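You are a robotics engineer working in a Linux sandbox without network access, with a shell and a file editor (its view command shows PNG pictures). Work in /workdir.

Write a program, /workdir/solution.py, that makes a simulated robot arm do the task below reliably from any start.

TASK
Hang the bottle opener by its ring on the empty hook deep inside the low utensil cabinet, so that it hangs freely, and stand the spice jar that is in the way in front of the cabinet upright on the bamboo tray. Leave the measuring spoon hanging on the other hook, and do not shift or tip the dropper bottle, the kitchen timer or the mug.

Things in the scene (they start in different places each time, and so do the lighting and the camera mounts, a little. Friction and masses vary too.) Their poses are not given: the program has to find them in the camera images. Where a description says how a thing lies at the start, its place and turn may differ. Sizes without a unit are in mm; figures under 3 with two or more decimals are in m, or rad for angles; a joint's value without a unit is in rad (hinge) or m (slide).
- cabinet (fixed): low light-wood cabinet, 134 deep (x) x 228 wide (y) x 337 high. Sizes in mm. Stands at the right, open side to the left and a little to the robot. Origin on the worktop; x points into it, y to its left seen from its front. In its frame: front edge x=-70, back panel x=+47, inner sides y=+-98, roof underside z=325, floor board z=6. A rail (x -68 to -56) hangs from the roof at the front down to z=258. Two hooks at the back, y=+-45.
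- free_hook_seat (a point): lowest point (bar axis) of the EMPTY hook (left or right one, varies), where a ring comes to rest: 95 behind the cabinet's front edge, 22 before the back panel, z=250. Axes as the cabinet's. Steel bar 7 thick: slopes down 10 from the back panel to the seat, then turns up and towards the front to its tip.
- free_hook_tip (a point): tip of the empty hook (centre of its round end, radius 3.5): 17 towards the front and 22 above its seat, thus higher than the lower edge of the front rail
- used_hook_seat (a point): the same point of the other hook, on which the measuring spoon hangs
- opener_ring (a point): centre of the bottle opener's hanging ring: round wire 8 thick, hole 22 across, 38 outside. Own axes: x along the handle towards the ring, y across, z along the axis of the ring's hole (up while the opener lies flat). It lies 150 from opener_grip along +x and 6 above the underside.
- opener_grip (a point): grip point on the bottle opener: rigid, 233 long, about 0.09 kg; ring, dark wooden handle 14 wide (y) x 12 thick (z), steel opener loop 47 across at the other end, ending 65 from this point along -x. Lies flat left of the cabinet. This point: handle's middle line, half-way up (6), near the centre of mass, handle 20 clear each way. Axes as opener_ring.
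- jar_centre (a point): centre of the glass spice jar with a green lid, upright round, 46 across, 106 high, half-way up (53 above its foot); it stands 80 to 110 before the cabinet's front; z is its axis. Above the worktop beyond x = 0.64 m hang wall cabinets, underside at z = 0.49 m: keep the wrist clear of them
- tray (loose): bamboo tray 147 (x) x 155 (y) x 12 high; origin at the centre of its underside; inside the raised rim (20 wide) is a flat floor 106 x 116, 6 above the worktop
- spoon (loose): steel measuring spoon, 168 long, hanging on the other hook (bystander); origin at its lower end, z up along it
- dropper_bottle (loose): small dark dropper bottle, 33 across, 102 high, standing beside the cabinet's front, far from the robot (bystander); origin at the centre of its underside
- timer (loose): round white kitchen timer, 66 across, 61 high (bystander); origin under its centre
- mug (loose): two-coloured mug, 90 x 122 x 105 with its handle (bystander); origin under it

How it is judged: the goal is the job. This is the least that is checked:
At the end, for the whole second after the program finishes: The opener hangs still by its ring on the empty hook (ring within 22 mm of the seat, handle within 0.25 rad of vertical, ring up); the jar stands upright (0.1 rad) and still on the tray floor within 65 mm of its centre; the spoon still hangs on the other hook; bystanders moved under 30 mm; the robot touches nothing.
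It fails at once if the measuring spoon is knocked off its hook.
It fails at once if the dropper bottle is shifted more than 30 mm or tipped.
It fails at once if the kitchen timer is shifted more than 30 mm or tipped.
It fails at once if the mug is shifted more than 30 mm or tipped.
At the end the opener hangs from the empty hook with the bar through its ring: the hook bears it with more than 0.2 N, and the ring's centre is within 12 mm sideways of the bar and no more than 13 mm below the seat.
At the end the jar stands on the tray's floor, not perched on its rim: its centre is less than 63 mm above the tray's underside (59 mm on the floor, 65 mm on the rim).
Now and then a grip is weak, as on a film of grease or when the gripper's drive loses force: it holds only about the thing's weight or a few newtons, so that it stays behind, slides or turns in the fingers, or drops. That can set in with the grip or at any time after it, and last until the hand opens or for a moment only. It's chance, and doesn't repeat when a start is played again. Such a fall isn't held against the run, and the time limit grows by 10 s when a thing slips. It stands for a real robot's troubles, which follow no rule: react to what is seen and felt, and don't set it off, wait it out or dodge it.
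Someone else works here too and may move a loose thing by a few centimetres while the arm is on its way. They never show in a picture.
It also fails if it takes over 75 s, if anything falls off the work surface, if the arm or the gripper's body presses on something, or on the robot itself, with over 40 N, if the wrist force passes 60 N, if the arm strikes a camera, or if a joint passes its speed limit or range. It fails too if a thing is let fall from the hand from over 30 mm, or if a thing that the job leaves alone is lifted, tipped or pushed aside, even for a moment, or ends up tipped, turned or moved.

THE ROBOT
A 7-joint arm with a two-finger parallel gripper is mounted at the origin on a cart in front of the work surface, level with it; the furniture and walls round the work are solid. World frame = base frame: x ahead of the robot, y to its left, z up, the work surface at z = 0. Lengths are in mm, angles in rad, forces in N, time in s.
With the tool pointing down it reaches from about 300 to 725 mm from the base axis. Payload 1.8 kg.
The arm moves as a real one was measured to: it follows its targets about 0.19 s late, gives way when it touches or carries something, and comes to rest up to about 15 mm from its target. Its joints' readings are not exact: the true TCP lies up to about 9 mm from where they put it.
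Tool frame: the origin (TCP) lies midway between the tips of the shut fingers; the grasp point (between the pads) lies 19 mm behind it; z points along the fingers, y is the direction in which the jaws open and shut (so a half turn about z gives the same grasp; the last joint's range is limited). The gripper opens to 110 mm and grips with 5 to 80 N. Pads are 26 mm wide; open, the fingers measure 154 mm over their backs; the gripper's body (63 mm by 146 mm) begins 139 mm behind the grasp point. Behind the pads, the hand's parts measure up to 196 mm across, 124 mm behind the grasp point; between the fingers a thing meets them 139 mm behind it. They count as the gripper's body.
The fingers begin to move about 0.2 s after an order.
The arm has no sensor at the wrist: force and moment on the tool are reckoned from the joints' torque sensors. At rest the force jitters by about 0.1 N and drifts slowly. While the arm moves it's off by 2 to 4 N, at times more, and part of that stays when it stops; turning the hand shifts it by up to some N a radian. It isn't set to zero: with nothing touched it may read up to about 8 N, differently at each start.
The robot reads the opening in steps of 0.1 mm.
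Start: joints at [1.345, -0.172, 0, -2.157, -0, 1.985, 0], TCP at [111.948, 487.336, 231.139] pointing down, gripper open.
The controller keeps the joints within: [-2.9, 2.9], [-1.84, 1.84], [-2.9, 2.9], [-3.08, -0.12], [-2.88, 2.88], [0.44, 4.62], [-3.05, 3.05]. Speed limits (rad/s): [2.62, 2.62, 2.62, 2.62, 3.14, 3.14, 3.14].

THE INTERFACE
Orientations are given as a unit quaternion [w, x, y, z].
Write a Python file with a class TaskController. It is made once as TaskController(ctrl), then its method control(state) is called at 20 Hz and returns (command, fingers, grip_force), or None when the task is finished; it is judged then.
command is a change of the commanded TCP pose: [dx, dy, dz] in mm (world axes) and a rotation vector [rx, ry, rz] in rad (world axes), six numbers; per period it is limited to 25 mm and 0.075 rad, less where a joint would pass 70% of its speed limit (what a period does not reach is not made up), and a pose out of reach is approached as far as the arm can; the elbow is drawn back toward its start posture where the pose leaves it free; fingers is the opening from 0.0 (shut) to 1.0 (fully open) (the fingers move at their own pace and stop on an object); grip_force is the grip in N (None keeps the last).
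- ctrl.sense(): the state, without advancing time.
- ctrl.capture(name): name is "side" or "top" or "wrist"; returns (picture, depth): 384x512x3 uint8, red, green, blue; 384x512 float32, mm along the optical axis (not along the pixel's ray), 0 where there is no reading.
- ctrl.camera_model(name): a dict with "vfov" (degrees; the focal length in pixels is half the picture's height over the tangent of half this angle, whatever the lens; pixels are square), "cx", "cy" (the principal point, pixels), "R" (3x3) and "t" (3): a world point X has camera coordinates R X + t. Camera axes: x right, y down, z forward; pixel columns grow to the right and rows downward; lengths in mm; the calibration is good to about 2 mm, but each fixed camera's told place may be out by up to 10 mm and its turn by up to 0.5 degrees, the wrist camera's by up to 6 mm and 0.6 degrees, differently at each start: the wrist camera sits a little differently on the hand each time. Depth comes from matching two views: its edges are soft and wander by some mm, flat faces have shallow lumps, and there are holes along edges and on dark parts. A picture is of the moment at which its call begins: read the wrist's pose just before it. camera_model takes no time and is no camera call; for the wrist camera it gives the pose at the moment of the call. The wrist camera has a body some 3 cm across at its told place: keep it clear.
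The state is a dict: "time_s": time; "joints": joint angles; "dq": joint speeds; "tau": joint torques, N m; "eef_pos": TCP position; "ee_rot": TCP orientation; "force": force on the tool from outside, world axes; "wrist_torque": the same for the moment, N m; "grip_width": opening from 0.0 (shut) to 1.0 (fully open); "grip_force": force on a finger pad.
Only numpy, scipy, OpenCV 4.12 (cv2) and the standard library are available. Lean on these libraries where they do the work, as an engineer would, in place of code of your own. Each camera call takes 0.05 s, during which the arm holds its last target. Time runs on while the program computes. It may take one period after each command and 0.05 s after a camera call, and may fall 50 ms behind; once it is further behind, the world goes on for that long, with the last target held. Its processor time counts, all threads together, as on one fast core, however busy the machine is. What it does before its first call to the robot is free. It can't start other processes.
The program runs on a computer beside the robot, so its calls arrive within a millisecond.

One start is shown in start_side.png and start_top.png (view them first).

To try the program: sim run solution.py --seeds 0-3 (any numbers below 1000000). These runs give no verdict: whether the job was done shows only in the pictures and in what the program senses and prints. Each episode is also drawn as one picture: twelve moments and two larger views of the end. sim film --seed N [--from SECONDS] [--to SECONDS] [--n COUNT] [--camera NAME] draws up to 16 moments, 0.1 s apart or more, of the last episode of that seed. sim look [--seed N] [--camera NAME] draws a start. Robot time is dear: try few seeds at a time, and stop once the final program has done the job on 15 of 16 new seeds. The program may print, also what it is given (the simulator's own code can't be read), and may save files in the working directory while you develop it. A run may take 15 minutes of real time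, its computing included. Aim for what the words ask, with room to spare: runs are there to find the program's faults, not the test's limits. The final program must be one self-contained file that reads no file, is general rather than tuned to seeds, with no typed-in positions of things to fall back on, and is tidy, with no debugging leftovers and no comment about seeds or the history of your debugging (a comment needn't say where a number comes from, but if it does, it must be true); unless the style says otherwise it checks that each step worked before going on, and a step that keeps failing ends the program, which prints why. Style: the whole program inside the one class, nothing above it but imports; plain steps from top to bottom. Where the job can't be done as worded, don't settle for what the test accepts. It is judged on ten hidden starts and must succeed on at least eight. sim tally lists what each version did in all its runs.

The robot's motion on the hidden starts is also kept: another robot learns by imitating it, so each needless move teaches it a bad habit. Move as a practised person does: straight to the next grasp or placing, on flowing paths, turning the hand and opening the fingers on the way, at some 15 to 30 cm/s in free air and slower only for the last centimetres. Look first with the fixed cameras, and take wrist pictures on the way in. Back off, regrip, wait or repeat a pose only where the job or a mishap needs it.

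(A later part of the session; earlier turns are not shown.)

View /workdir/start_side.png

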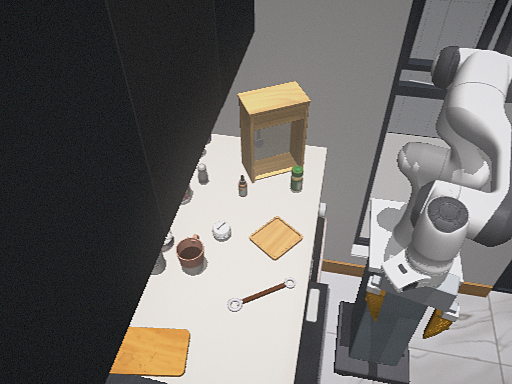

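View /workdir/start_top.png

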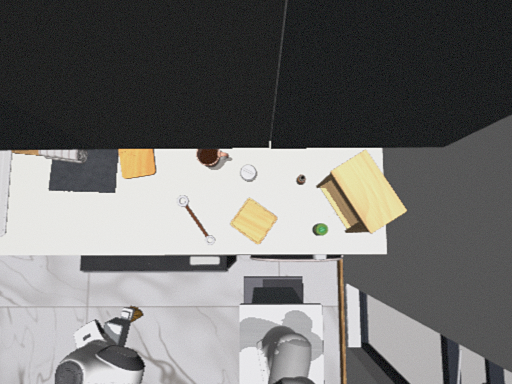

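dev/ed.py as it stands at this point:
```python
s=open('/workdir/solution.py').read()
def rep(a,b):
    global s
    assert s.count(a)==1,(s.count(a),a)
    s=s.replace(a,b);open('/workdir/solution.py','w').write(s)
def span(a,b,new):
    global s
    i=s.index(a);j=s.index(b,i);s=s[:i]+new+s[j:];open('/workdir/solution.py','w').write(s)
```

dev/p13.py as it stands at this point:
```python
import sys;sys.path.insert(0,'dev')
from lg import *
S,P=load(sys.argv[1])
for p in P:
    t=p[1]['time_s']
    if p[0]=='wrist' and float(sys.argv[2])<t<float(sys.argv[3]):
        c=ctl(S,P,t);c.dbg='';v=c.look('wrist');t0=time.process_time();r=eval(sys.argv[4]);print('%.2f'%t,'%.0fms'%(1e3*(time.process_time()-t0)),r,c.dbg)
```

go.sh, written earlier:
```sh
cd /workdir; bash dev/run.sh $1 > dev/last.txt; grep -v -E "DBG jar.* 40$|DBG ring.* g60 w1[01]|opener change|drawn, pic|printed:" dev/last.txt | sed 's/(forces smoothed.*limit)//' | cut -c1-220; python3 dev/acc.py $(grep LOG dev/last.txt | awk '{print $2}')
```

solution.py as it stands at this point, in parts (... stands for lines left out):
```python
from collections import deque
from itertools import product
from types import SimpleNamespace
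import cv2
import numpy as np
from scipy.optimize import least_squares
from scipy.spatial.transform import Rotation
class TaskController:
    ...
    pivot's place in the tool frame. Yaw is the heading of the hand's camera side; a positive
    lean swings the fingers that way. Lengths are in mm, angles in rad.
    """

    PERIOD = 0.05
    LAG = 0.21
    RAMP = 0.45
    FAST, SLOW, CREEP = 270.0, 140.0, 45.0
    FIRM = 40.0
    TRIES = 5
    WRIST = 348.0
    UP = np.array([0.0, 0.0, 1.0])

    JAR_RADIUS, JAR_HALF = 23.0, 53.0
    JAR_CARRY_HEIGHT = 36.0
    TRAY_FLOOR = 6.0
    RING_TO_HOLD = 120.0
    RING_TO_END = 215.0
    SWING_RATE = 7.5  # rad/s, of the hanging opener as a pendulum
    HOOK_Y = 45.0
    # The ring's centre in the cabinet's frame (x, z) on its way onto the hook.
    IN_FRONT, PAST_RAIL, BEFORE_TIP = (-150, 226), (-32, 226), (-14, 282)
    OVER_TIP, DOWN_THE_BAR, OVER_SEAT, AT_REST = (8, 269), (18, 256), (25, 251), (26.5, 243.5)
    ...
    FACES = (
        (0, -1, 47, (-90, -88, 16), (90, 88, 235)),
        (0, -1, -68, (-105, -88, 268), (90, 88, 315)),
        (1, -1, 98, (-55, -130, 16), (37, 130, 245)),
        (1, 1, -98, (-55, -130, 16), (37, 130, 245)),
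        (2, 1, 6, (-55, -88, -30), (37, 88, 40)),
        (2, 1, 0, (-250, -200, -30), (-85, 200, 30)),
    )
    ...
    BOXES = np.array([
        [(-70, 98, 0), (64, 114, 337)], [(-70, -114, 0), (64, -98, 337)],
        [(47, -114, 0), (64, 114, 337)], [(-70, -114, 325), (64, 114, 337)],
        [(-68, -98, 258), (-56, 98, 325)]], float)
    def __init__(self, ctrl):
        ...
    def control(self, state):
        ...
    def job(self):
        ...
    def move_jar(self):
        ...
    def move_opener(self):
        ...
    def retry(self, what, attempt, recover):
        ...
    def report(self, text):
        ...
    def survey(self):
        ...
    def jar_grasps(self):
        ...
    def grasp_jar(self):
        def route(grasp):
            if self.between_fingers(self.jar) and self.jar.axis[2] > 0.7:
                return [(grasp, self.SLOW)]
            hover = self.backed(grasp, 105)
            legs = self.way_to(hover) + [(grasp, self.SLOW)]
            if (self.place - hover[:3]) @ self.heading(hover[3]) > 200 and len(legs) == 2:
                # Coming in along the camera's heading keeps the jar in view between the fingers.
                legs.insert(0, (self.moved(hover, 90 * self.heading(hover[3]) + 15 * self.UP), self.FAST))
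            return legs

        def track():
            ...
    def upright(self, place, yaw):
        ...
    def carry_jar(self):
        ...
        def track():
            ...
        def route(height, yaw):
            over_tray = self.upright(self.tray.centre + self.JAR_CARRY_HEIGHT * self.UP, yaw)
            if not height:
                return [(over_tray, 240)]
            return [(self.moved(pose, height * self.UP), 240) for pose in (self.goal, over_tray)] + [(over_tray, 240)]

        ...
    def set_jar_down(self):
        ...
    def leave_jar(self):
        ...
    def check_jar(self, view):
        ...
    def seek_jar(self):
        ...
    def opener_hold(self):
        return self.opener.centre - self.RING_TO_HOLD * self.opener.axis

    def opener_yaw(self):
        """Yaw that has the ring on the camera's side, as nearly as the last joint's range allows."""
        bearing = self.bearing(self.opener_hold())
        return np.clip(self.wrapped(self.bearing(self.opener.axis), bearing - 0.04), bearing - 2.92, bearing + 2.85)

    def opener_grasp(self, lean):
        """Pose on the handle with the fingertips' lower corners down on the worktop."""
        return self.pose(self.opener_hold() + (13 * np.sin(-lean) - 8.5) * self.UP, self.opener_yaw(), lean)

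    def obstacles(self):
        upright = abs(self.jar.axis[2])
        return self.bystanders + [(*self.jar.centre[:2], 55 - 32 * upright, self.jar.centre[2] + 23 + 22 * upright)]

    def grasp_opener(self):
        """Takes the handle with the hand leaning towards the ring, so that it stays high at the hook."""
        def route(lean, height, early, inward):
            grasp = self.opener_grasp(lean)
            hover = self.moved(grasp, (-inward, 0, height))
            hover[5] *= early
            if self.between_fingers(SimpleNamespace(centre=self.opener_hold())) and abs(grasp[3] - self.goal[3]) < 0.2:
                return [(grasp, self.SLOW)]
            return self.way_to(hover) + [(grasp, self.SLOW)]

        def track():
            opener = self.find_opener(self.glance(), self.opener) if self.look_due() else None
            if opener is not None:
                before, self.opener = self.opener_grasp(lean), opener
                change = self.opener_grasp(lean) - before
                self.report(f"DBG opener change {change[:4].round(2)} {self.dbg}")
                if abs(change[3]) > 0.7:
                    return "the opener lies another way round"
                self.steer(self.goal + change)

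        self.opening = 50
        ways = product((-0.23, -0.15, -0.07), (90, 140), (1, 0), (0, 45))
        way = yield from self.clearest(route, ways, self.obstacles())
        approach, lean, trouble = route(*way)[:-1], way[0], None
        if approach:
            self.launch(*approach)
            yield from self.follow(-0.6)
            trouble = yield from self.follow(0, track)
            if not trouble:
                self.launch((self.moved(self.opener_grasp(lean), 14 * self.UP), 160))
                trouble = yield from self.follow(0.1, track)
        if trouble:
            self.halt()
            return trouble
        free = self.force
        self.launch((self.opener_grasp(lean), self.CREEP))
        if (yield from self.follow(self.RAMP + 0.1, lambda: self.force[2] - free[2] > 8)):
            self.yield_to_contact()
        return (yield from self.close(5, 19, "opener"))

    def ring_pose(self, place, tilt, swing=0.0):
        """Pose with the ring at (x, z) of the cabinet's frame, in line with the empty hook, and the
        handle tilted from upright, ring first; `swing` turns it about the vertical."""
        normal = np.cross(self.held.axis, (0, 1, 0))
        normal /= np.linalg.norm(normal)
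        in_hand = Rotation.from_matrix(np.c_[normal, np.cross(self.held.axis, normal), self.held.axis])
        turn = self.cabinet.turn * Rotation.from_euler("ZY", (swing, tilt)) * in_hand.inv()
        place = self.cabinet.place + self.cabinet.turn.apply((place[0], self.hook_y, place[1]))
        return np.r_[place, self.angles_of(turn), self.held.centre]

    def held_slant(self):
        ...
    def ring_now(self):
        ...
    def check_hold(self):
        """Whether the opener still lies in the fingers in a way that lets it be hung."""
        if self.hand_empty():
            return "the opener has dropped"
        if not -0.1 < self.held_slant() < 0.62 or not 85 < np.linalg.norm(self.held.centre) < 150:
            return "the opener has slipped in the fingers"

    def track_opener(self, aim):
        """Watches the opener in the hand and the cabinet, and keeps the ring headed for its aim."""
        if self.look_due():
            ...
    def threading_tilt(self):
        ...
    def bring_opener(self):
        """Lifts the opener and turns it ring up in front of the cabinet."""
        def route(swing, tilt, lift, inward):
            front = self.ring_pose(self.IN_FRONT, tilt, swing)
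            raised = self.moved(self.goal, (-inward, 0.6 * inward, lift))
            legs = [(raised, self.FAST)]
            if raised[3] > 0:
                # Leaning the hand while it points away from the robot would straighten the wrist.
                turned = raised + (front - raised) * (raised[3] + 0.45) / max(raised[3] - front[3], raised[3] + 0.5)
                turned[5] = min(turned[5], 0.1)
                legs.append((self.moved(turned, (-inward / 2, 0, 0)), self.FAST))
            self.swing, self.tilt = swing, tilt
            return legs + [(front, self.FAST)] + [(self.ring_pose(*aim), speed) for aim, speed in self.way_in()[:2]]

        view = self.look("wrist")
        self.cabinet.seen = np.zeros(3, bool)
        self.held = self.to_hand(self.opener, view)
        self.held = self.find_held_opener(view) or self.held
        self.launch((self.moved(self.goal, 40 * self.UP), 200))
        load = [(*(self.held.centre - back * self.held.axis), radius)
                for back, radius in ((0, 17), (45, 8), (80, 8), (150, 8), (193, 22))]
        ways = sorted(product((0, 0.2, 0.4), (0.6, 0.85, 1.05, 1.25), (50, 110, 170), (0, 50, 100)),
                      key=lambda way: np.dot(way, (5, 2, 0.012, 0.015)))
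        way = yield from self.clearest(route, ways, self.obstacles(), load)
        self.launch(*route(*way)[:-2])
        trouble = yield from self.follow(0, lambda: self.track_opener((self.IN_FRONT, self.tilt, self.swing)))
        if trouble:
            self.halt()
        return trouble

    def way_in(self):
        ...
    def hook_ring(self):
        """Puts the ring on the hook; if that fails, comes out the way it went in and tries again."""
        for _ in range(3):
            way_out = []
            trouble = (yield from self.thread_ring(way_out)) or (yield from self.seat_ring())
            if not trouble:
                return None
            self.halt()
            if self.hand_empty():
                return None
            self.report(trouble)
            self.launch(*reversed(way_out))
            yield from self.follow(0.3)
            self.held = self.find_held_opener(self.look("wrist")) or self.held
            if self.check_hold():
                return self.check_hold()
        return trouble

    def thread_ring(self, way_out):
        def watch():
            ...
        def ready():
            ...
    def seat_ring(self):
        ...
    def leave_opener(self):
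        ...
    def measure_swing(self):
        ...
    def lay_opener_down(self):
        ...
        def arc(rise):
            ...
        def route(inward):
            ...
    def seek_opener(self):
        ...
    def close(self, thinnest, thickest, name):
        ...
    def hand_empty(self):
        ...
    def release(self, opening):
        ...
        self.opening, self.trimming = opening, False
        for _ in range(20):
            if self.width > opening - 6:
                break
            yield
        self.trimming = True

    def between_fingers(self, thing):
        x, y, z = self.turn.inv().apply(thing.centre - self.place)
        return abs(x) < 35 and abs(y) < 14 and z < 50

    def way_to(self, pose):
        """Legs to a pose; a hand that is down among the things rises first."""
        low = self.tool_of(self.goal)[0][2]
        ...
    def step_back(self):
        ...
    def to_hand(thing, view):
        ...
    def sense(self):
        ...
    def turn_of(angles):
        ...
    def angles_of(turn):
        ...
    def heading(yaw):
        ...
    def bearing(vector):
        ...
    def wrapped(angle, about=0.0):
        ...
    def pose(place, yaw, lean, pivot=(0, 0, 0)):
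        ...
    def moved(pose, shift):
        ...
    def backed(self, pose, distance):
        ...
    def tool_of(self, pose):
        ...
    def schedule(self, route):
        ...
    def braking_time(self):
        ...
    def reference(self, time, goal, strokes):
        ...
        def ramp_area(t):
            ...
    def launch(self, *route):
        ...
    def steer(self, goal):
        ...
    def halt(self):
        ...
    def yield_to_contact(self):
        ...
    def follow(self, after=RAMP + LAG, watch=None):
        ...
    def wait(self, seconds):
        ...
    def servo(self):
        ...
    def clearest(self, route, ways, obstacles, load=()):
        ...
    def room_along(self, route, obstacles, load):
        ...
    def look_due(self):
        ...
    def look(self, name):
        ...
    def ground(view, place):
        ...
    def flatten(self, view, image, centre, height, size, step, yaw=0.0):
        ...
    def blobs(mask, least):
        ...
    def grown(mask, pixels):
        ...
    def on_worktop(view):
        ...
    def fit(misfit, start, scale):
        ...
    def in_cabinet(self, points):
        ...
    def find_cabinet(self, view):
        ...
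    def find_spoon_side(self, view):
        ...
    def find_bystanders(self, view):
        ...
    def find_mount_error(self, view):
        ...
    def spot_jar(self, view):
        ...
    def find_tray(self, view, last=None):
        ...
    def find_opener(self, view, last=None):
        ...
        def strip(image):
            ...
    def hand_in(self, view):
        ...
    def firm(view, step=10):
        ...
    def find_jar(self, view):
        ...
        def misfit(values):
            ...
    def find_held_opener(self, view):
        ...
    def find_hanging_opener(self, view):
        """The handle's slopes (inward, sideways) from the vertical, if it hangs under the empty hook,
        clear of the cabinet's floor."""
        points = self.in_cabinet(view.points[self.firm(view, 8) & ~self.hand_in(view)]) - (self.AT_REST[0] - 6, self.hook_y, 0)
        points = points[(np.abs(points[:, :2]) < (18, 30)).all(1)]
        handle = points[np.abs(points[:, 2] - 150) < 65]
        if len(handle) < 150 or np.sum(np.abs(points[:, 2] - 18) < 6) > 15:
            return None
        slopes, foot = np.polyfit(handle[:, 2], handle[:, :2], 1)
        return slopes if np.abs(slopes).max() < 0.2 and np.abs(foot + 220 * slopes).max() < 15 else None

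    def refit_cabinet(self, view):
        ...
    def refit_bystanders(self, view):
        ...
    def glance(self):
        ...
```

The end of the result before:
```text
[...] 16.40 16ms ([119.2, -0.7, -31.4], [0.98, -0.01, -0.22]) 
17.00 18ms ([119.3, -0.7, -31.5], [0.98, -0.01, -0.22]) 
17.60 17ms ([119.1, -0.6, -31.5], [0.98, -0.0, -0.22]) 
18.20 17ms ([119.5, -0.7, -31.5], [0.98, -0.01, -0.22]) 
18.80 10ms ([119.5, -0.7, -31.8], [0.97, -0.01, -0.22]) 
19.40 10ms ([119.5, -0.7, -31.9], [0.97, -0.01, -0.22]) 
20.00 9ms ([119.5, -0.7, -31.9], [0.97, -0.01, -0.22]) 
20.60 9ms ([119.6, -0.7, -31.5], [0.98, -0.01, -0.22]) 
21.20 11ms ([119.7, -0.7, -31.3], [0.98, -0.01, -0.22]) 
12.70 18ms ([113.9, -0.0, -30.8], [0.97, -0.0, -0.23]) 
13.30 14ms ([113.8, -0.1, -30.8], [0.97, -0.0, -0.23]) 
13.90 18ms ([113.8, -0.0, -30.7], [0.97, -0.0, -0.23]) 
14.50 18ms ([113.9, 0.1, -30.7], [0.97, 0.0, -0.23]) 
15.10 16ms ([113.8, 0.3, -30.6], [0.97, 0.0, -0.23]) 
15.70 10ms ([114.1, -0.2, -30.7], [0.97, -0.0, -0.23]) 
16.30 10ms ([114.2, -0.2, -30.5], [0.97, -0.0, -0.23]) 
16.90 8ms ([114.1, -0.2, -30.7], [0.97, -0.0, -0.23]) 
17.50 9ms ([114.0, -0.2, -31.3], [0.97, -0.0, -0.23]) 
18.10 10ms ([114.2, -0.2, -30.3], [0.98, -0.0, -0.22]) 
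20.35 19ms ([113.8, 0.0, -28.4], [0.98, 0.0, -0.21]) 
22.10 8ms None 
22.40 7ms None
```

```bash
cd /workdir && cat > dev/patch7.py <<'E'
import sys;sys.path.insert(0,'dev')
from ed import *
rep('''        points = self.in_cabinet(view.points[self.firm(view, 8) & ~self.hand_in(view)]) - (self.AT_REST[0] - 6, self.hook_y, 0)
        points = points[''','''        place = (self.AT_REST[0] - 6, self.hook_y, 0)
        x, y, _ = self.cabinet.place + self.cabinet.turn.apply(place)
        near = np.hypot(view.points[..., 0] - x, view.points[..., 1] - y) < 38
        points = self.in_cabinet(view.points[near & self.firm(view, 8) & ~self.hand_in(view)]) - place
        points = points[''')
E
python3 dev/patch7.py;  python3 dev/p13.py 19356455 23 24 'c.find_hanging_opener(v)'
cat > dev/fault.py <<'E'


_Logged = TaskController
class TaskController(_Logged):
    """Test only: opens the fingers for a moment behind the program's back, to try its recovery."""
    _t0 = _done = None
    def control(s, st):
        r = super().control(st)
        if r is None: return r
        w = 110 * st['grip_width']; kind, when = FAULT
        holding = st['grip_force'] > 20 and ((w > 30) == (kind == 'jar'))
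        if holding and s._t0 is None: s._t0 = st['time_s']; s._w = w
        if s._done is None and s._t0 is not None and holding and (s.ring_now()[0] > when and abs(s.ring_now()[1]) < 30 and s.held.centre[0] > 60 if kind == 'cab' else st['time_s'] > s._t0 + when):
            s._done = st['time_s']; print('FAULT at %.1f' % s._done)
        if s._done is not None and st['time_s'] < s._done + 0.3:
            return r[0], (s._w + 8) / 110, r[2]
        return r
E
cat > dev/fgo.sh <<'E'
cd /workdir; (cat solution.py dev/tail.py dev/fault.py; echo "FAULT = ('$1', $2)") > dev/inject.py; sim run dev/inject.py --seeds $3 2>&1 | tee -a dev/runs.txt > dev/last.txt
grep -v -E "DBG jar.* 40$|DBG ring.* g40|opener change|jar shift|printed:" dev/last.txt | sed 's/(forces smoothed.*limit)//' | cut -c1-220
E
rm logs/19[035]*; bash dev/fgo.sh jar 1.7 17,18; bash dev/fgo.sh opener 2.0 19,20
```

```text
23.25 17ms [-0.004 -0.009] 
23.40 8ms [-0.002 -0.017] 
23.55 8ms [ 0.001 -0.006] 
23.70 8ms [0.001 0.016] 
23.85 11ms [-0.003  0.018] 
seed 17: ran (10.5 s)
  peaks : {'wrist_N': 2.14, 'joint_speed': 0.55}
    LOG 19875255
    0.1 s: DBG route 1 room 25
    5.1 s: DBG route 1 room 20
    FAULT at 6.1
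    6.5 s: DBG jar [-12.8   6.7  23.2] [-0.39 -0.04 -0.92] 0
    7.4 s: the jar has slipped
    7.8 s: DBG route 1 room 30
    9.2 s: giving up: the jar is lost
seed 18: ran (30.3 s)
  peaks : {'wrist_N': 8.57, 'joint_speed': 0.54}; upsets: ['opener was moved 35 mm at 2.3 s']
    LOG 19874774
    0.1 s: DBG route 1 room 43
    5.1 s: DBG route 1 room 5
    FAULT at 6.1
    6.5 s: DBG jar [ 0.4  4.9 17.7] [ 0.06 -0.15 -0.99] 0
    8.2 s: the jar has slipped
    9.9 s: DBG route 1 room 37
    11.9 s: DBG route 6 room 21
    15.1 s: DBG placed 7.4 59.0 [-0.02 -0.    1.  ]
    15.1 s: DBG route 1 room 2
    19.1 s: DBG route 1 room 7
    26.6 s: DBG seat True [ 0.6 -0.3  0.3] [113.8  -1.1 -29.3] [1688, 0, 995, 1165, 44, 0]
    29.0 s: DBG swing [0.005 0.006] [[-0.002, 0.0, 0.006, 0.005, -0.002], [-0.007, -0.006, 0.004, -0.001, -0.008]]
    29.0 s: the jar stands on the tray and the opener hangs on its hook
seed 17 drawn, picture: /workdir/pics/film_59_17.png
seed 18 drawn, picture: /workdir/pics/film_59_18.png
2 run
seed 19: ran (18.85 s)
  peaks : {'wrist_N': 2.88, 'joint_speed': 0.51}
    LOG 20025429
    0.1 s: DBG route 1 room 53
    4.2 s: DBG jar [ 5.3  0.1 -6.1] [-0.13  0.   -0.99] 23
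    4.5 s: DBG jar [ 5.3  0.3 -6.1] [-0.13 -0.   -0.99] 23
    4.5 s: DBG route 1 room 79
    4.8 s: DBG jar [ 5.3  0.  -6.1] [-0.13 -0.01 -0.99] 23
    5.1 s: DBG jar [ 5.4  0.3 -6.1] [-0.13 -0.   -0.99] 23
    5.4 s: DBG jar [ 5.2  0.2 -6. ] [-0.13 -0.01 -0.99] 23
    5.7 s: DBG jar [ 5.3  0.  -6.1] [-0.13 -0.   -0.99] 23
    6.0 s: DBG jar [ 5.1  0.1 -6.1] [-0.13 -0.01 -0.99] 23
    7.2 s: DBG placed 4.7 58.7 [-0.03 -0.01  1.  ]
    7.2 s: DBG route 1 room 14
    11.5 s: DBG route 46 room 4
    FAULT at 13.3
    13.8 s: DBG ring [111.5  -0.2 -32.7] 0.25 g0 w17.6 tip [ 549.4 -111.6  285. ] at [-126.6    1.5  226.2]
    17.0 s: the opener does not hang on the hook
    17.5 s: DBG placed 10.9 58.6 [-0.03 -0.    1.  ]
    17.6 s: DBG route 24 room -34
    17.6 s: giving up: there is no way for the hand that keeps clear of things
seed 20: ran (29.7 s)
  peaks : {'wrist_N': 3.79, 'joint_speed': 0.52}; upsets: ['opener was moved 26 mm at 1.8 s']
    LOG 20025633
    0.1 s: DBG route 1 room 47
    5.0 s: DBG route 1 room 77
    8.4 s: DBG placed 4.6 58.8 [-0.01 -0.01  1.  ]
    8.4 s: DBG route 1 room 8
    11.2 s: DBG route 1 room 7
    FAULT at 13.2
    13.6 s: DBG ring [120.1  -0.3 -30.8] 0.21 g0 w19.4 tip [ 562.7 -238.3  284.2] at [-343.1   52.5  164.9]
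    13.9 s: DBG ring [120.1  -0.3 -30.8] 0.21 g0 w0.5 tip [ 563.5 -239.6  283.4] at [-299.7   51.6  175.2]
    13.9 s: the opener has dropped
    14.4 s: DBG route 1 room 11
    17.1 s: DBG route 1 room 7
    25.9 s: DBG seat True [ 1.6 -2.1 -1.4] [118.8   0.3 -29.9] [1800, 0, 1192, 1139, 0, 0]
    28.4 s: DBG swing [0.002 0.008] [[0.0, 0.001, 0.003, 0.003, 0.002], [0.006, 0.002, -0.003, -0.013, -0.004]]
    28.4 s: the jar stands on the tray and the opener hangs on its hook
seed 19 drawn, picture: /workdir/pics/film_61_19.png
seed 20 drawn, picture: /workdir/pics/film_61_20.png
2 run
```

```bash
cd /workdir && python3 dev/lg.py p 19875255 6.0 9.3 8; cp dev/a.png dev/b.png; python3 dev/lg.py p 20025429 13.0 17.6 12; python3 dev/lg.py s 20025429 13.0 17.6 3 | cut -c1-150; python3 dev/lg.py s 19875255 6 9.2 3| cut -c1-150
```

View /workdir/dev/b.png

View /workdir/pics/film_59_17.png

View /workdir/dev/a.png

```text
13.00 [460.4 285.2 151.2] e [ 7.9  6.2 -1.2] tr [1. 4. 2.] F [-2.1 -4.2  2.5] q7 1.90 w 9.0 g 40 [-292.    38.8  177. ]
13.20 [456.2 229.8 160.5] e [10.1  3.9 -1.1] tr [0. 4. 2.] F [-0.  -4.7  1.4] q7 1.76 w 9.0 g 40 [-240.1   34.3  196.3]
13.35 [450.6 188.6 165.8] e [ 7.9  3.9 -1.2] tr [0. 4. 2.] F [-0.9 -3.3  2.1] q7 1.66 w 9.0 g 40 [-206.5   25.4  206.4]
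13.55 [442.7 130.7 171.4] e [ 5.  -0.7 -0.5] tr [-0.  4.  2.] F [-0.8 -4.3  2. ] q7 1.54 w 14.3 g 0 [-158.3    8.6  218.7]
13.70 [442.3 103.6 173.2] e [ 5.3 -0.7  1.7] tr [-0.  4.  2.] F [-2.7 -4.7  4. ] q7 1.52 w 17.5 g 0 [-136.5    1.6  225.1]
13.90 [449.2  77.1 166.3] e [-0.4 -2.5 -0.1] tr [-1.  4.  2.] F [-2.8 -3.8  4.5] q7 1.57 w 9.1 g 0 [-115.9   -2.1  225. ]
14.05 [461.3  56.8 164.8] e [-15.   21.8   7.1] tr [-1.  4.  2.] F [-1.9 -3.4  3.5] q7 1.66 w 0.4 g 0 [-96.2  -2.5 229.2]
14.20 [470.   39.4 158.2] e [-6.3  4.3  0.4] tr [-1.  4.  2.] F [-1.5 -4.3  4. ] q7 1.70 w 0.4 g 0 [-78.9  -3.1 225.4]
14.35 [471.8  33.1 154.7] e [-4.5 -1.9 -3.1] tr [-1.  4.  2.] F [-1.1 -4.   4.3] q7 1.72 w 13.0 g 0 [-73.2  -4.3 222.8]
14.50 [473.2  36.7 156.5] e [-3.1  1.6 -1.3] tr [-1.  4.  2.] F [-2.3 -4.6  3.9] q7 1.72 w 15.4 g 0 [-76.5  -1.6 225. ]
14.65 [473.7  37.7 157.2] e [-2.6  2.7 -0.5] tr [-1.  4.  2.] F [-2.4 -6.   2.8] q7 1.73 w 17.3 g 0 [-77.5  -0.8 225.9]
14.80 [473.9  35.8 157.3] e [-2.4  0.7 -0.4] tr [-1.  4.  2.] F [-2.5 -6.1  2.9] q7 1.73 w 19.0 g 0 [-75.6  -1.6 226.1]
14.95 [474.   35.7 157.6] e [-2.3  0.7 -0.2] tr [-1.  4.  2.] F [-2.6 -4.7  2.7] q7 1.73 w 20.9 g 0 [-75.7  -1.4 226.5]
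15.10 [474.1  35.8 157.8] e [-2.3  0.7  0. ] tr [0. 4. 2.] F [-1.6 -4.9  2.3] q7 1.73 w 22.7 g 0 [-75.8  -1.3 226.9]
15.25 [474.2  35.1 157.9] e [-2.1  0.   0.2] tr [1. 4. 2.] F [-1.6 -5.   2.6] q7 1.73 w 27.4 g 0 [-75.2  -1.5 227.1]
15.40 [475.6  37.4 160. ] e [-0.2  1.6  0.6] tr [1. 3. 1.] F [-1.1 -6.   2.9] q7 1.73 w 28.0 g 0 [-77.    0.5 229.3]
15.55 [476.3  45.4 168.6] e [ 3.7  5.2 -1.4] tr [1. 3. 2.] F [-2.5 -5.5  2.1] q7 1.73 w 28.0 g 0 [-83.5   2.6 237.8]
15.70 [470.9  50.9 188.5] e [ 4.5  2.3 -1.7] tr [1. 2. 2.] F [-1.8 -5.4  2.1] q7 1.71 w 28.0 g 0 [-90.3  -0.8 258.2]
15.90 [462.4  64.5 222.9] e [5.3 3.2 2.5] tr [-0.  2.  2.] F [-1.7 -4.5  3.3] q7 1.68 w 28.0 g 0 [-105.3   -4.   293.3]
16.15 [453.2  73.7 248.4] e [4.4 1.  0.7] tr [-2.  1.  1.] F [-2.4 -4.3  4.6] q7 1.66 w 28.0 g 0 [-116.6   -9.2  319.3]
16.35 [451.5  74.6 251.8] e [3.7 0.6 0.8] tr [-4.  1.  1.] F [-1.6 -4.2  4. ] q7 1.66 w 28.0 g 0 [-117.9   -9.9  322.5]
16.60 [449.9  74.  251.1] e [ 2.1 -0.1  0.1] tr [-5.  1.  0.] F [-1.3 -3.4  4. ] q7 1.65 w 28.0 g 0 [-117.9  -11.   321.6]
16.80 [448.8  73.8 250.5] e [ 1.1 -0.3 -0.4] tr [-6.  1.  1.] F [-1.9 -3.8  4.1] q7 1.65 w 28.0 g 0 [-117.9  -11.8  321. ]
17.00 [448.2  73.7 250.2] e [ 0.4 -0.4 -0.7] tr [-6.  1.  1.] F [-1.6 -3.8  4.4] q7 1.65 w 28.0 g 0 [-118.   -12.2  320.6]
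17.15 [447.8  73.6 250. ] e [-0.  -0.4 -0.9] tr [-6.  1.  1.] F [-1.2 -4.3  4.7] q7 1.64 w 28.0 g 0 [-118.1  -12.5  320.3]
17.35 [447.3  73.8 250. ] e [-0.5 -0.3 -1. ] tr [-6.  2.  2.] F [-1.4 -4.   3.8] q7 1.64 w 64.4 g 0 [-118.3  -12.8  320.2]
17.55 [447.2  74.2 250.6] e [-0.6  0.2 -0.4] tr [-6.  2.  2.] F [-1.9 -4.   3.3] q7 1.64 w 69.9 g 0 [-118.8  -12.7  320.8]
6.00 [461.3 -40.8  90.7] e [0.  5.9 3.2] tr [-2.  2.  4.] F [ 4.3  0.9 -2.4] q7 -1.13 w 42.8 g 40 [-269.7  -48.5   92.4]
6.15 [466.4  -7.6  90.1] e [0.5 3.8 3. ] tr [-2.  2.  4.] F [ 3.4 -0.5 -1.8] q7 -0.92 w 42.8 g 40 [-300.2  -35.2   92.4]
6.35 [473.   39.7  89.7] e [0.6 3.6 3.1] tr [-2.  1.  4.] F [ 4.8 -0.5 -2.3] q7 -0.62 w 47.6 g 0 [-343.4  -17.1   92.8]
6.55 [480.9  87.2  90.4] e [ -6.2 -47.1   4.8] tr [-2.  1.  4.] F [ 5.3 -0.3 -2. ] q7 -0.32 w 50.7 g 0 [-386.2    1.8   94.3]
6.70 [486.  119.9  89.8] e [ -1.1 -14.5   4.2] tr [-2.  1.  4.] F [ 4.8 -0.3 -2.1] q7 -0.13 w 25.0 g 0 [-415.7   14.4   94.2]
6.90 [489.1 135.5  86.8] e [2.  1.2 1.3] tr [-3.  1.  3.] F [ 6.4 -1.2 -1.9] q7 0.04 w 0.4 g 0 [-429.1   20.9   91.4]
7.05 [488.6 134.8  85.9] e [1.5 0.4 0.3] tr [-3.  1.  3.] F [ 6.1 -1.4 -3.6] q7 0.06 w 0.4 g 0 [-428.3   20.3   90.5]
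7.20 [488.9 133.5  85.9] e [ 1.8 -0.8  0.3] tr [-3.  1.  3.] F [ 5.6 -1.1 -2.9] q7 0.06 w 26.3 g 0 [-427.    20.2   90.4]
7.35 [488.9 133.5  85.9] e [ 1.8 -0.9  0.3] tr [-3.  1.  3.] F [ 5.9 -0.9 -2.7] q7 0.06 w 77.8 g 0 [-427.    20.2   90.4]
7.55 [488.9 133.4  85.9] e [ 1.7 -0.9  0.3] tr [-4.  2.  3.] F [ 5.9 -0.9 -2.6] q7 0.06 w 83.9 g 0 [-426.9   20.2   90.4]
7.75 [487.8 133.2  85.7] e [ 0.7 -1.2  0.2] tr [-4.  2.  3.] F [ 5.5 -1.4 -1.3] q7 0.06 w 84.0 g 0 [-426.9   19.1   90.3]
7.95 [487.3 133.   86. ] e [ 0.2 -1.3  0.4] tr [-4.  3.  2.] F [ 5.5 -0.6 -1.3] q7 0.06 w 84.0 g 0 [-426.9   18.7   90.5]
8.10 [487.  133.   87.2] e [-0.1 -1.4  1.5] tr [-4.  3.  2.] F [ 5.1 -1.  -1.4] q7 0.06 w 92.1 g 0 [-426.9   18.3   91.7]
8.25 [487.7 133.3  94.1] e [ 0.6 -1.1  1.3] tr [-4.  4.  2.] F [ 6.  -0.9 -3.2] q7 0.06 w 99.7 g 0 [-426.8   19.2   98.5]
8.40 [489.3 134.1 113.8] e [ 3.9 -0.2 -3.2] tr [-4.  4.  2.] F [ 6.3  0.6 -3.7] q7 0.07 w 100.0 g 0 [-426.8   21.1  118.3]
8.55 [487.4 136.9 148.3] e [12.7  2.9 -0.3] tr [-5.  4.  2.] F [ 8.  -1.2 -1.8] q7 0.10 w 100.0 g 0 [-428.9   20.   153.2]
8.70 [466.6 139.8 183.4] e [10.6  6.1  8.3] tr [-5.  3.  2.] F [ 7.6 -1.1 -1.6] q7 0.17 w 100.0 g 0 [-435.2    0.4  189.3]
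8.85 [443.5 143.6 210.5] e [ 5.9 10.  10.1] tr [-6.  3.  1.] F [ 6.3 -0.5 -1.4] q7 0.25 w 100.0 g 0 [-443.   -21.6  217.4]
9.00 [422.4 141.5 227. ] e [-2.6  8.2  6.2] tr [-6.  1. -0.] F [ 5.9 -0.  -1.2] q7 0.32 w 100.0 g 0 [-445.2  -43.   234.7]
```

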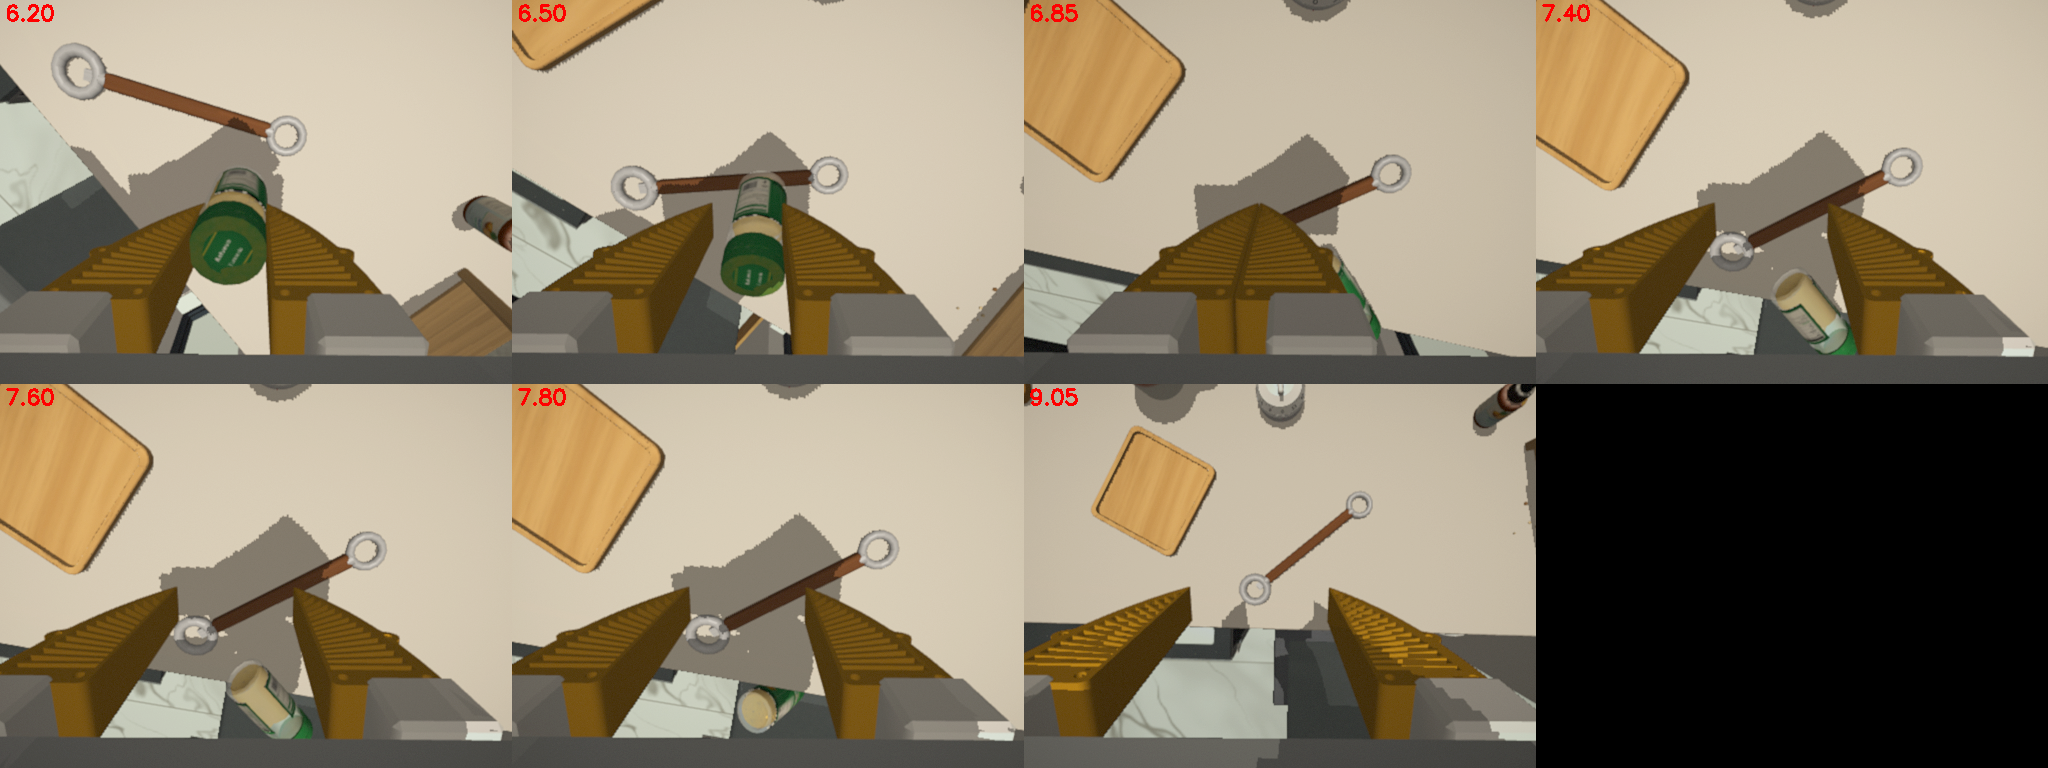

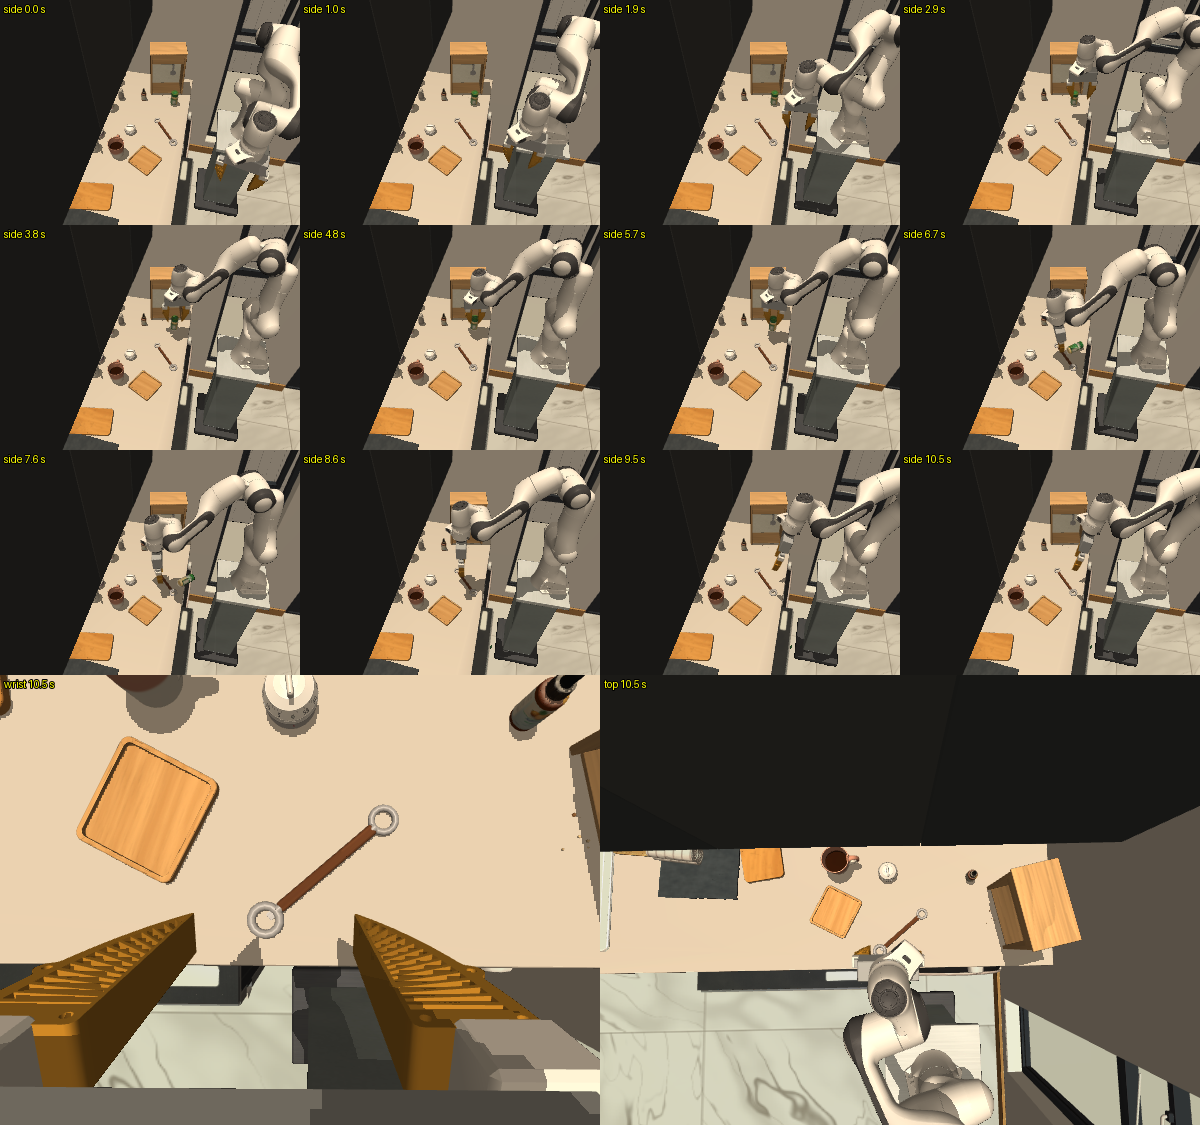

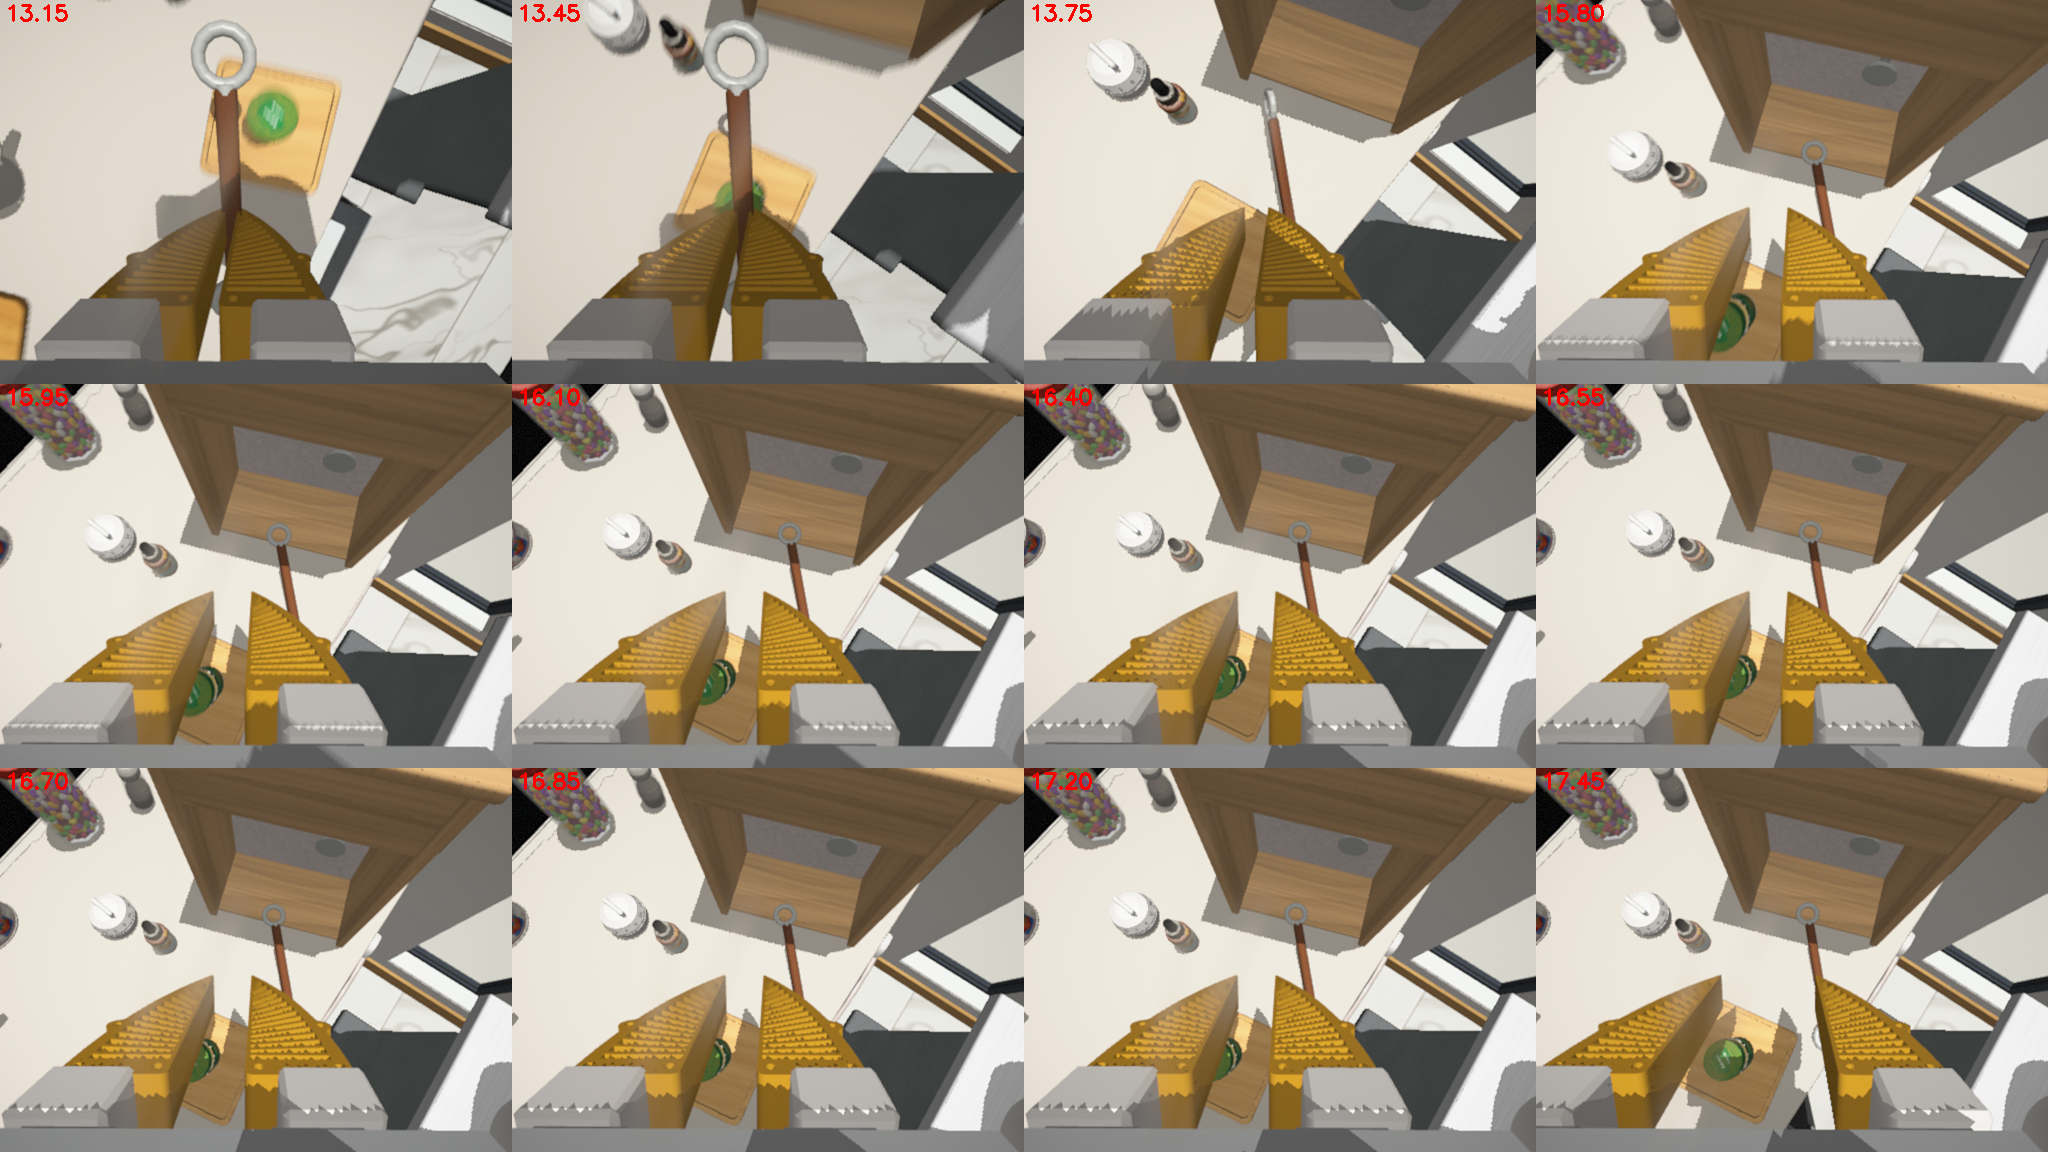

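```bash
cd /workdir && cat > dev/patch8.py <<'E'
import sys;sys.path.insert(0,'dev')
from ed import *
rep("JAR_CARRY_HEIGHT = 36.0","JAR_CARRY_HEIGHT = 30.0")
rep('''                return [(over_tray, 240)]
            return [(self.moved(pose, height * self.UP), 240) for pose in (self.goal, over_tray)] + [(over_tray, 240)]
''','''                return [(over_tray, self.LADEN)]
            high = [self.moved(pose, height * self.UP) for pose in (self.goal, over_tray)]
            return [(pose, self.LADEN) for pose in (*high, over_tray)]
''')
rep("FAST, SLOW, CREEP = 270.0, 140.0, 45.0","FAST, LADEN, SLOW, CREEP = 270.0, 200.0, 140.0, 45.0")
rep("self.launch((self.moved(self.goal, 40 * self.UP), 200))","self.launch((self.moved(self.goal, 40 * self.UP), self.LADEN))")
rep('''    def opener_grasp(self, lean):
        """Pose on the handle with the fingertips' lower corners down on the worktop."""
        return self.pose(self.opener_hold() + (13 * np.sin(-lean) - 8.5) * self.UP, self.opener_yaw(), lean)
''','''    def opener_grasp(self, lean, back):
        """Pose on the handle, `back` from the usual hold, with the fingertips' lower corners down on the worktop."""
        place = self.opener_hold() - back * self.opener.axis + (13 * abs(np.sin(lean)) - 8.5) * self.UP
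        return self.pose(place, self.opener_yaw(), lean)
''')
span("    def grasp_opener","    def ring_pose",'''    def grasp_opener(self):
        """Takes the handle with the hand leaning towards the ring, so that it stays high at the hook."""
        def route(hold, height, early, inward):
            grasp = self.opener_grasp(*hold)
            hover = self.moved(grasp, (-inward, 0, height))
            hover[5] *= early
            if self.between_fingers(grasp[:3]) and abs(grasp[3] - self.goal[3]) < 0.2:
                return [(grasp, self.SLOW)]
            return self.way_to(hover) + [(grasp, self.SLOW)]

        def track():
            opener = self.find_opener(self.glance(), self.opener) if self.look_due() else None
            if opener is not None:
                before, self.opener = self.opener_grasp(*hold), opener
                change = self.opener_grasp(*hold) - before
                self.report(f"DBG opener change {change[:4].round(2)} {self.dbg}")
                if abs(change[3]) > 0.7:
                    return "the opener lies another way round"
                self.steer(self.goal + change)

        self.opening = 50
        holds = (-0.23, 0), (-0.15, 0), (-0.07, 0), (-0.07, 25), (0.05, 30)
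        way = yield from self.clearest(route, product(holds, (90, 140), (1, 0), (0, 45)), self.obstacles())
        approach, hold, trouble = route(*way)[:-1], way[0], None
        if approach:
            self.launch(*approach)
            yield from self.follow(-0.6)
            trouble = yield from self.follow(0, track)
            if not trouble:
                self.launch((self.moved(self.opener_grasp(*hold), 14 * self.UP), 160))
                trouble = yield from self.follow(0.1, track)
        if trouble:
            self.halt()
            return trouble
        free = self.force
        self.launch((self.opener_grasp(*hold), self.CREEP))
        if (yield from self.follow(self.RAMP + 0.1, lambda: self.force[2] - free[2] > 8)):
            self.yield_to_contact()
        return (yield from self.close(5, 19, "opener"))

''')
rep('''    def between_fingers(self, thing):
        x, y, z = self.turn.inv().apply(thing.centre - self.place)''','''    def between_fingers(self, place):
        x, y, z = self.turn.inv().apply(place - self.place)''')
rep("self.between_fingers(self.jar) and","self.between_fingers(self.jar.centre) and")
rep("not -0.1 < self.held_slant() < 0.62 or not 85 < np.linalg.norm(self.held.centre) < 150","not -0.15 < self.held_slant() < 0.62 or not 85 < np.linalg.norm(self.held.centre) < 165")
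rep('''            if self.hand_empty():
                return None
            self.report(trouble)
''','''            if self.hand_empty():
                if self.ring_now()[0] > self.OVER_TIP[0]:
                    return None  # The hook may have caught it.
                self.launch((self.backed(self.goal, 70), self.FAST))
                yield from self.follow(0.2)
                return trouble
            self.report(trouble)
''')
E
python3 dev/patch8.py
cat > dev/fault2.py <<'E'


_Logged = TaskController
class TaskController(_Logged):
    """Test only: the first time, sets the jar down aslant on the worktop so that it falls over."""
    _done = False
    def carry_jar(s):
        if s._done: return (yield from super().carry_jar())
        s._done = True
        v = s.look('wrist'); s.jar = s.find_jar(v); s.held = s.to_hand(s.jar, v)
        foot = s.ground(v, s.jar.centre)
        p = s.upright(foot + (0, 0, 30), s.goal[3]); q = s.moved(p, 30 * s.heading(p[3]) + (0, 0, -17)); q[5] -= 0.55
        s.launch((p, 140), (q, 100)); yield from s.follow(); yield from s.release(84); yield from s.wait(0.5)
        return 'FAULT jar toppled'
E
cat solution.py dev/tail.py dev/fault2.py > dev/inject.py; sim run dev/inject.py --seeds 21,22 2>&1 | tee -a dev/runs.txt > dev/last.txt; grep -v -E "DBG ring.* g40|opener change|printed:" dev/last.txt | sed 's/(forces smoothed.*limit)//' | cut -c1-220
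```

```text
seed 21: stopped at 12.44 s: the arm or the gripper's body pressed on something with over 40 N (arm wrist2 on cabinet_c3) (12.44 s)
  peaks : {'wrist_N': 13.04, 'joint_speed': 0.55}
    LOG 20253909
    0.1 s: DBG route 4 room 2
    2.6 s: DBG jar shift [  3.3 -12.2  11.3] z 173
    3.0 s: DBG jar shift [-1.5 -0.8 -1.3] z 164
    3.2 s: DBG jar shift [-1.6 -1.3 -1.9] z 153
    3.5 s: DBG jar shift [-1.8  0.1 -0.4] z 117
    7.0 s: FAULT jar toppled
    7.2 s: DBG route 1 room 68
    7.5 s: DBG jar shift [ 1.6 -0.5 -0.1] z 65
    7.8 s: DBG jar shift [0.4 0.7 0.4] z 109
    8.2 s: DBG jar shift [0.7 0.5 0.5] z 123
    8.4 s: DBG jar shift [0.4 2.5 0.8] z 90
    8.8 s: DBG jar shift [-0.1  0.3 -1. ] z 68
    10.2 s: DBG jar [ -3.1  -0.1 -10.6] [ 0.79 -0.01 -0.61] 40
    10.6 s: DBG jar [ -3.1  -0.1 -10.7] [ 0.81 -0.01 -0.58] 40
    10.8 s: DBG jar [ -3.4  -0.2 -11. ] [ 0.83 -0.   -0.56] 40
    11.2 s: DBG jar [39.9 -8.8 -4.7] [-0.56  0.32 -0.77] 40
seed 22: ran (33.15 s)
  peaks : {'wrist_N': 13.75, 'joint_speed': 0.61}
    LOG 20253909
    0.1 s: DBG route 1 room 33
    2.1 s: DBG jar shift [16.7  1.5 15.8] z 181
    2.5 s: DBG jar shift [-2.5 -1.9 -2.7] z 172
    2.8 s: DBG jar shift [-1.  -1.3 -1.3] z 173
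    3.0 s: DBG jar shift [-1.9 -1.  -1.4] z 155
    3.4 s: DBG jar shift [-1.3  0.7 -0.7] z 118
    6.8 s: FAULT jar toppled
    7.0 s: DBG route 1 room 43
    7.4 s: DBG jar shift [ 0.1 -0.  -0. ] z 65
    7.7 s: DBG jar shift [0.1 1.  0.5] z 108
    8.0 s: DBG jar shift [ 1.9 -0.7  0.9] z 124
    8.3 s: DBG jar shift [-0.   4.5 -0.4] z 90
    8.6 s: DBG jar shift [-0.8 -0.  -0.6] z 68
    10.1 s: DBG jar [ -8.1   0.3 -12.5] [ 0.78 -0.01 -0.62] 40
    10.4 s: DBG jar [ -8.4   0.4 -12.9] [ 0.8  -0.02 -0.6 ] 40
    10.7 s: DBG jar [34.8 -2.5 -5.1] [-0.57  0.1  -0.82] 40
    12.8 s: the jar has slipped
    14.2 s: DBG route 1 room 46
    14.5 s: DBG jar shift [-1.   2.7 -0. ] z 77
    14.8 s: DBG jar shift [ 1.3 -1.8  0.4] z 113
    15.1 s: DBG jar shift [ 2.9 -2.   0.8] z 124
    15.4 s: DBG jar shift [-1.   4.  -0.9] z 84
    15.7 s: DBG jar shift [-1.4 -0.8 -0.6] z 59
    17.1 s: DBG jar [ -2.3  -0.3 -10.2] [ 0.77  0.   -0.63] 40
    17.4 s: DBG jar [-3.4 -0.  -9.7] [ 0.8 -0.  -0.6] 40
    17.7 s: DBG jar [40.8 -2.7 -3.4] [-0.6   0.06 -0.8 ] 40
    19.7 s: the jar has slipped
    20.4 s: DBG route 1 room 53
    20.6 s: DBG jar shift [-3.2  6.3 -0.2] z 79
    20.9 s: DBG jar shift [ 1.5 -1.1  0.5] z 113
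    21.2 s: DBG jar shift [ 4.1 -3.2  0.5] z 120
    21.6 s: DBG jar shift [-2.3  4.1 -0.8] z 80
    21.9 s: DBG jar shift [-0.8 -0.6 -0.8] z 56
    23.2 s: DBG jar [-4.   0.2 -9.7] [ 0.77  0.   -0.63] 40
    23.6 s: DBG jar [ -4.4  -0.1 -10. ] [ 0.8  0.  -0.6] 40
    23.9 s: DBG jar [39.5 -1.9 -3.3] [-0.59  0.08 -0.8 ] 40
    25.9 s: the jar has slipped
    26.4 s: DBG route 1 room 62
    26.6 s: DBG jar shift [-0.   0.5 -0.1] z 78
    26.9 s: DBG jar shift [0.6 0.  0.5] z 113
    27.2 s: DBG jar shift [ 2.  -0.8  0.2] z 120
    27.6 s: DBG jar shift [-0.1  2.1 -0.7] z 80
    29.2 s: DBG jar [-3.6 -0.  -9.1] [ 0.78  0.   -0.63] 40
    29.6 s: DBG jar [-3.5 -0.2 -9.6] [ 0.8   0.   -0.59] 40
    29.9 s: DBG jar [39.9 -3.5 -2.5] [-0.58  0.1  -0.81] 40
    31.9 s: giving up: could not stand the jar on the tray: the jar has slipped
seed 21 drawn, picture: /workdir/pics/film_63_21.png
seed 22 drawn, picture: /workdir/pics/film_63_22.png
2 run
```

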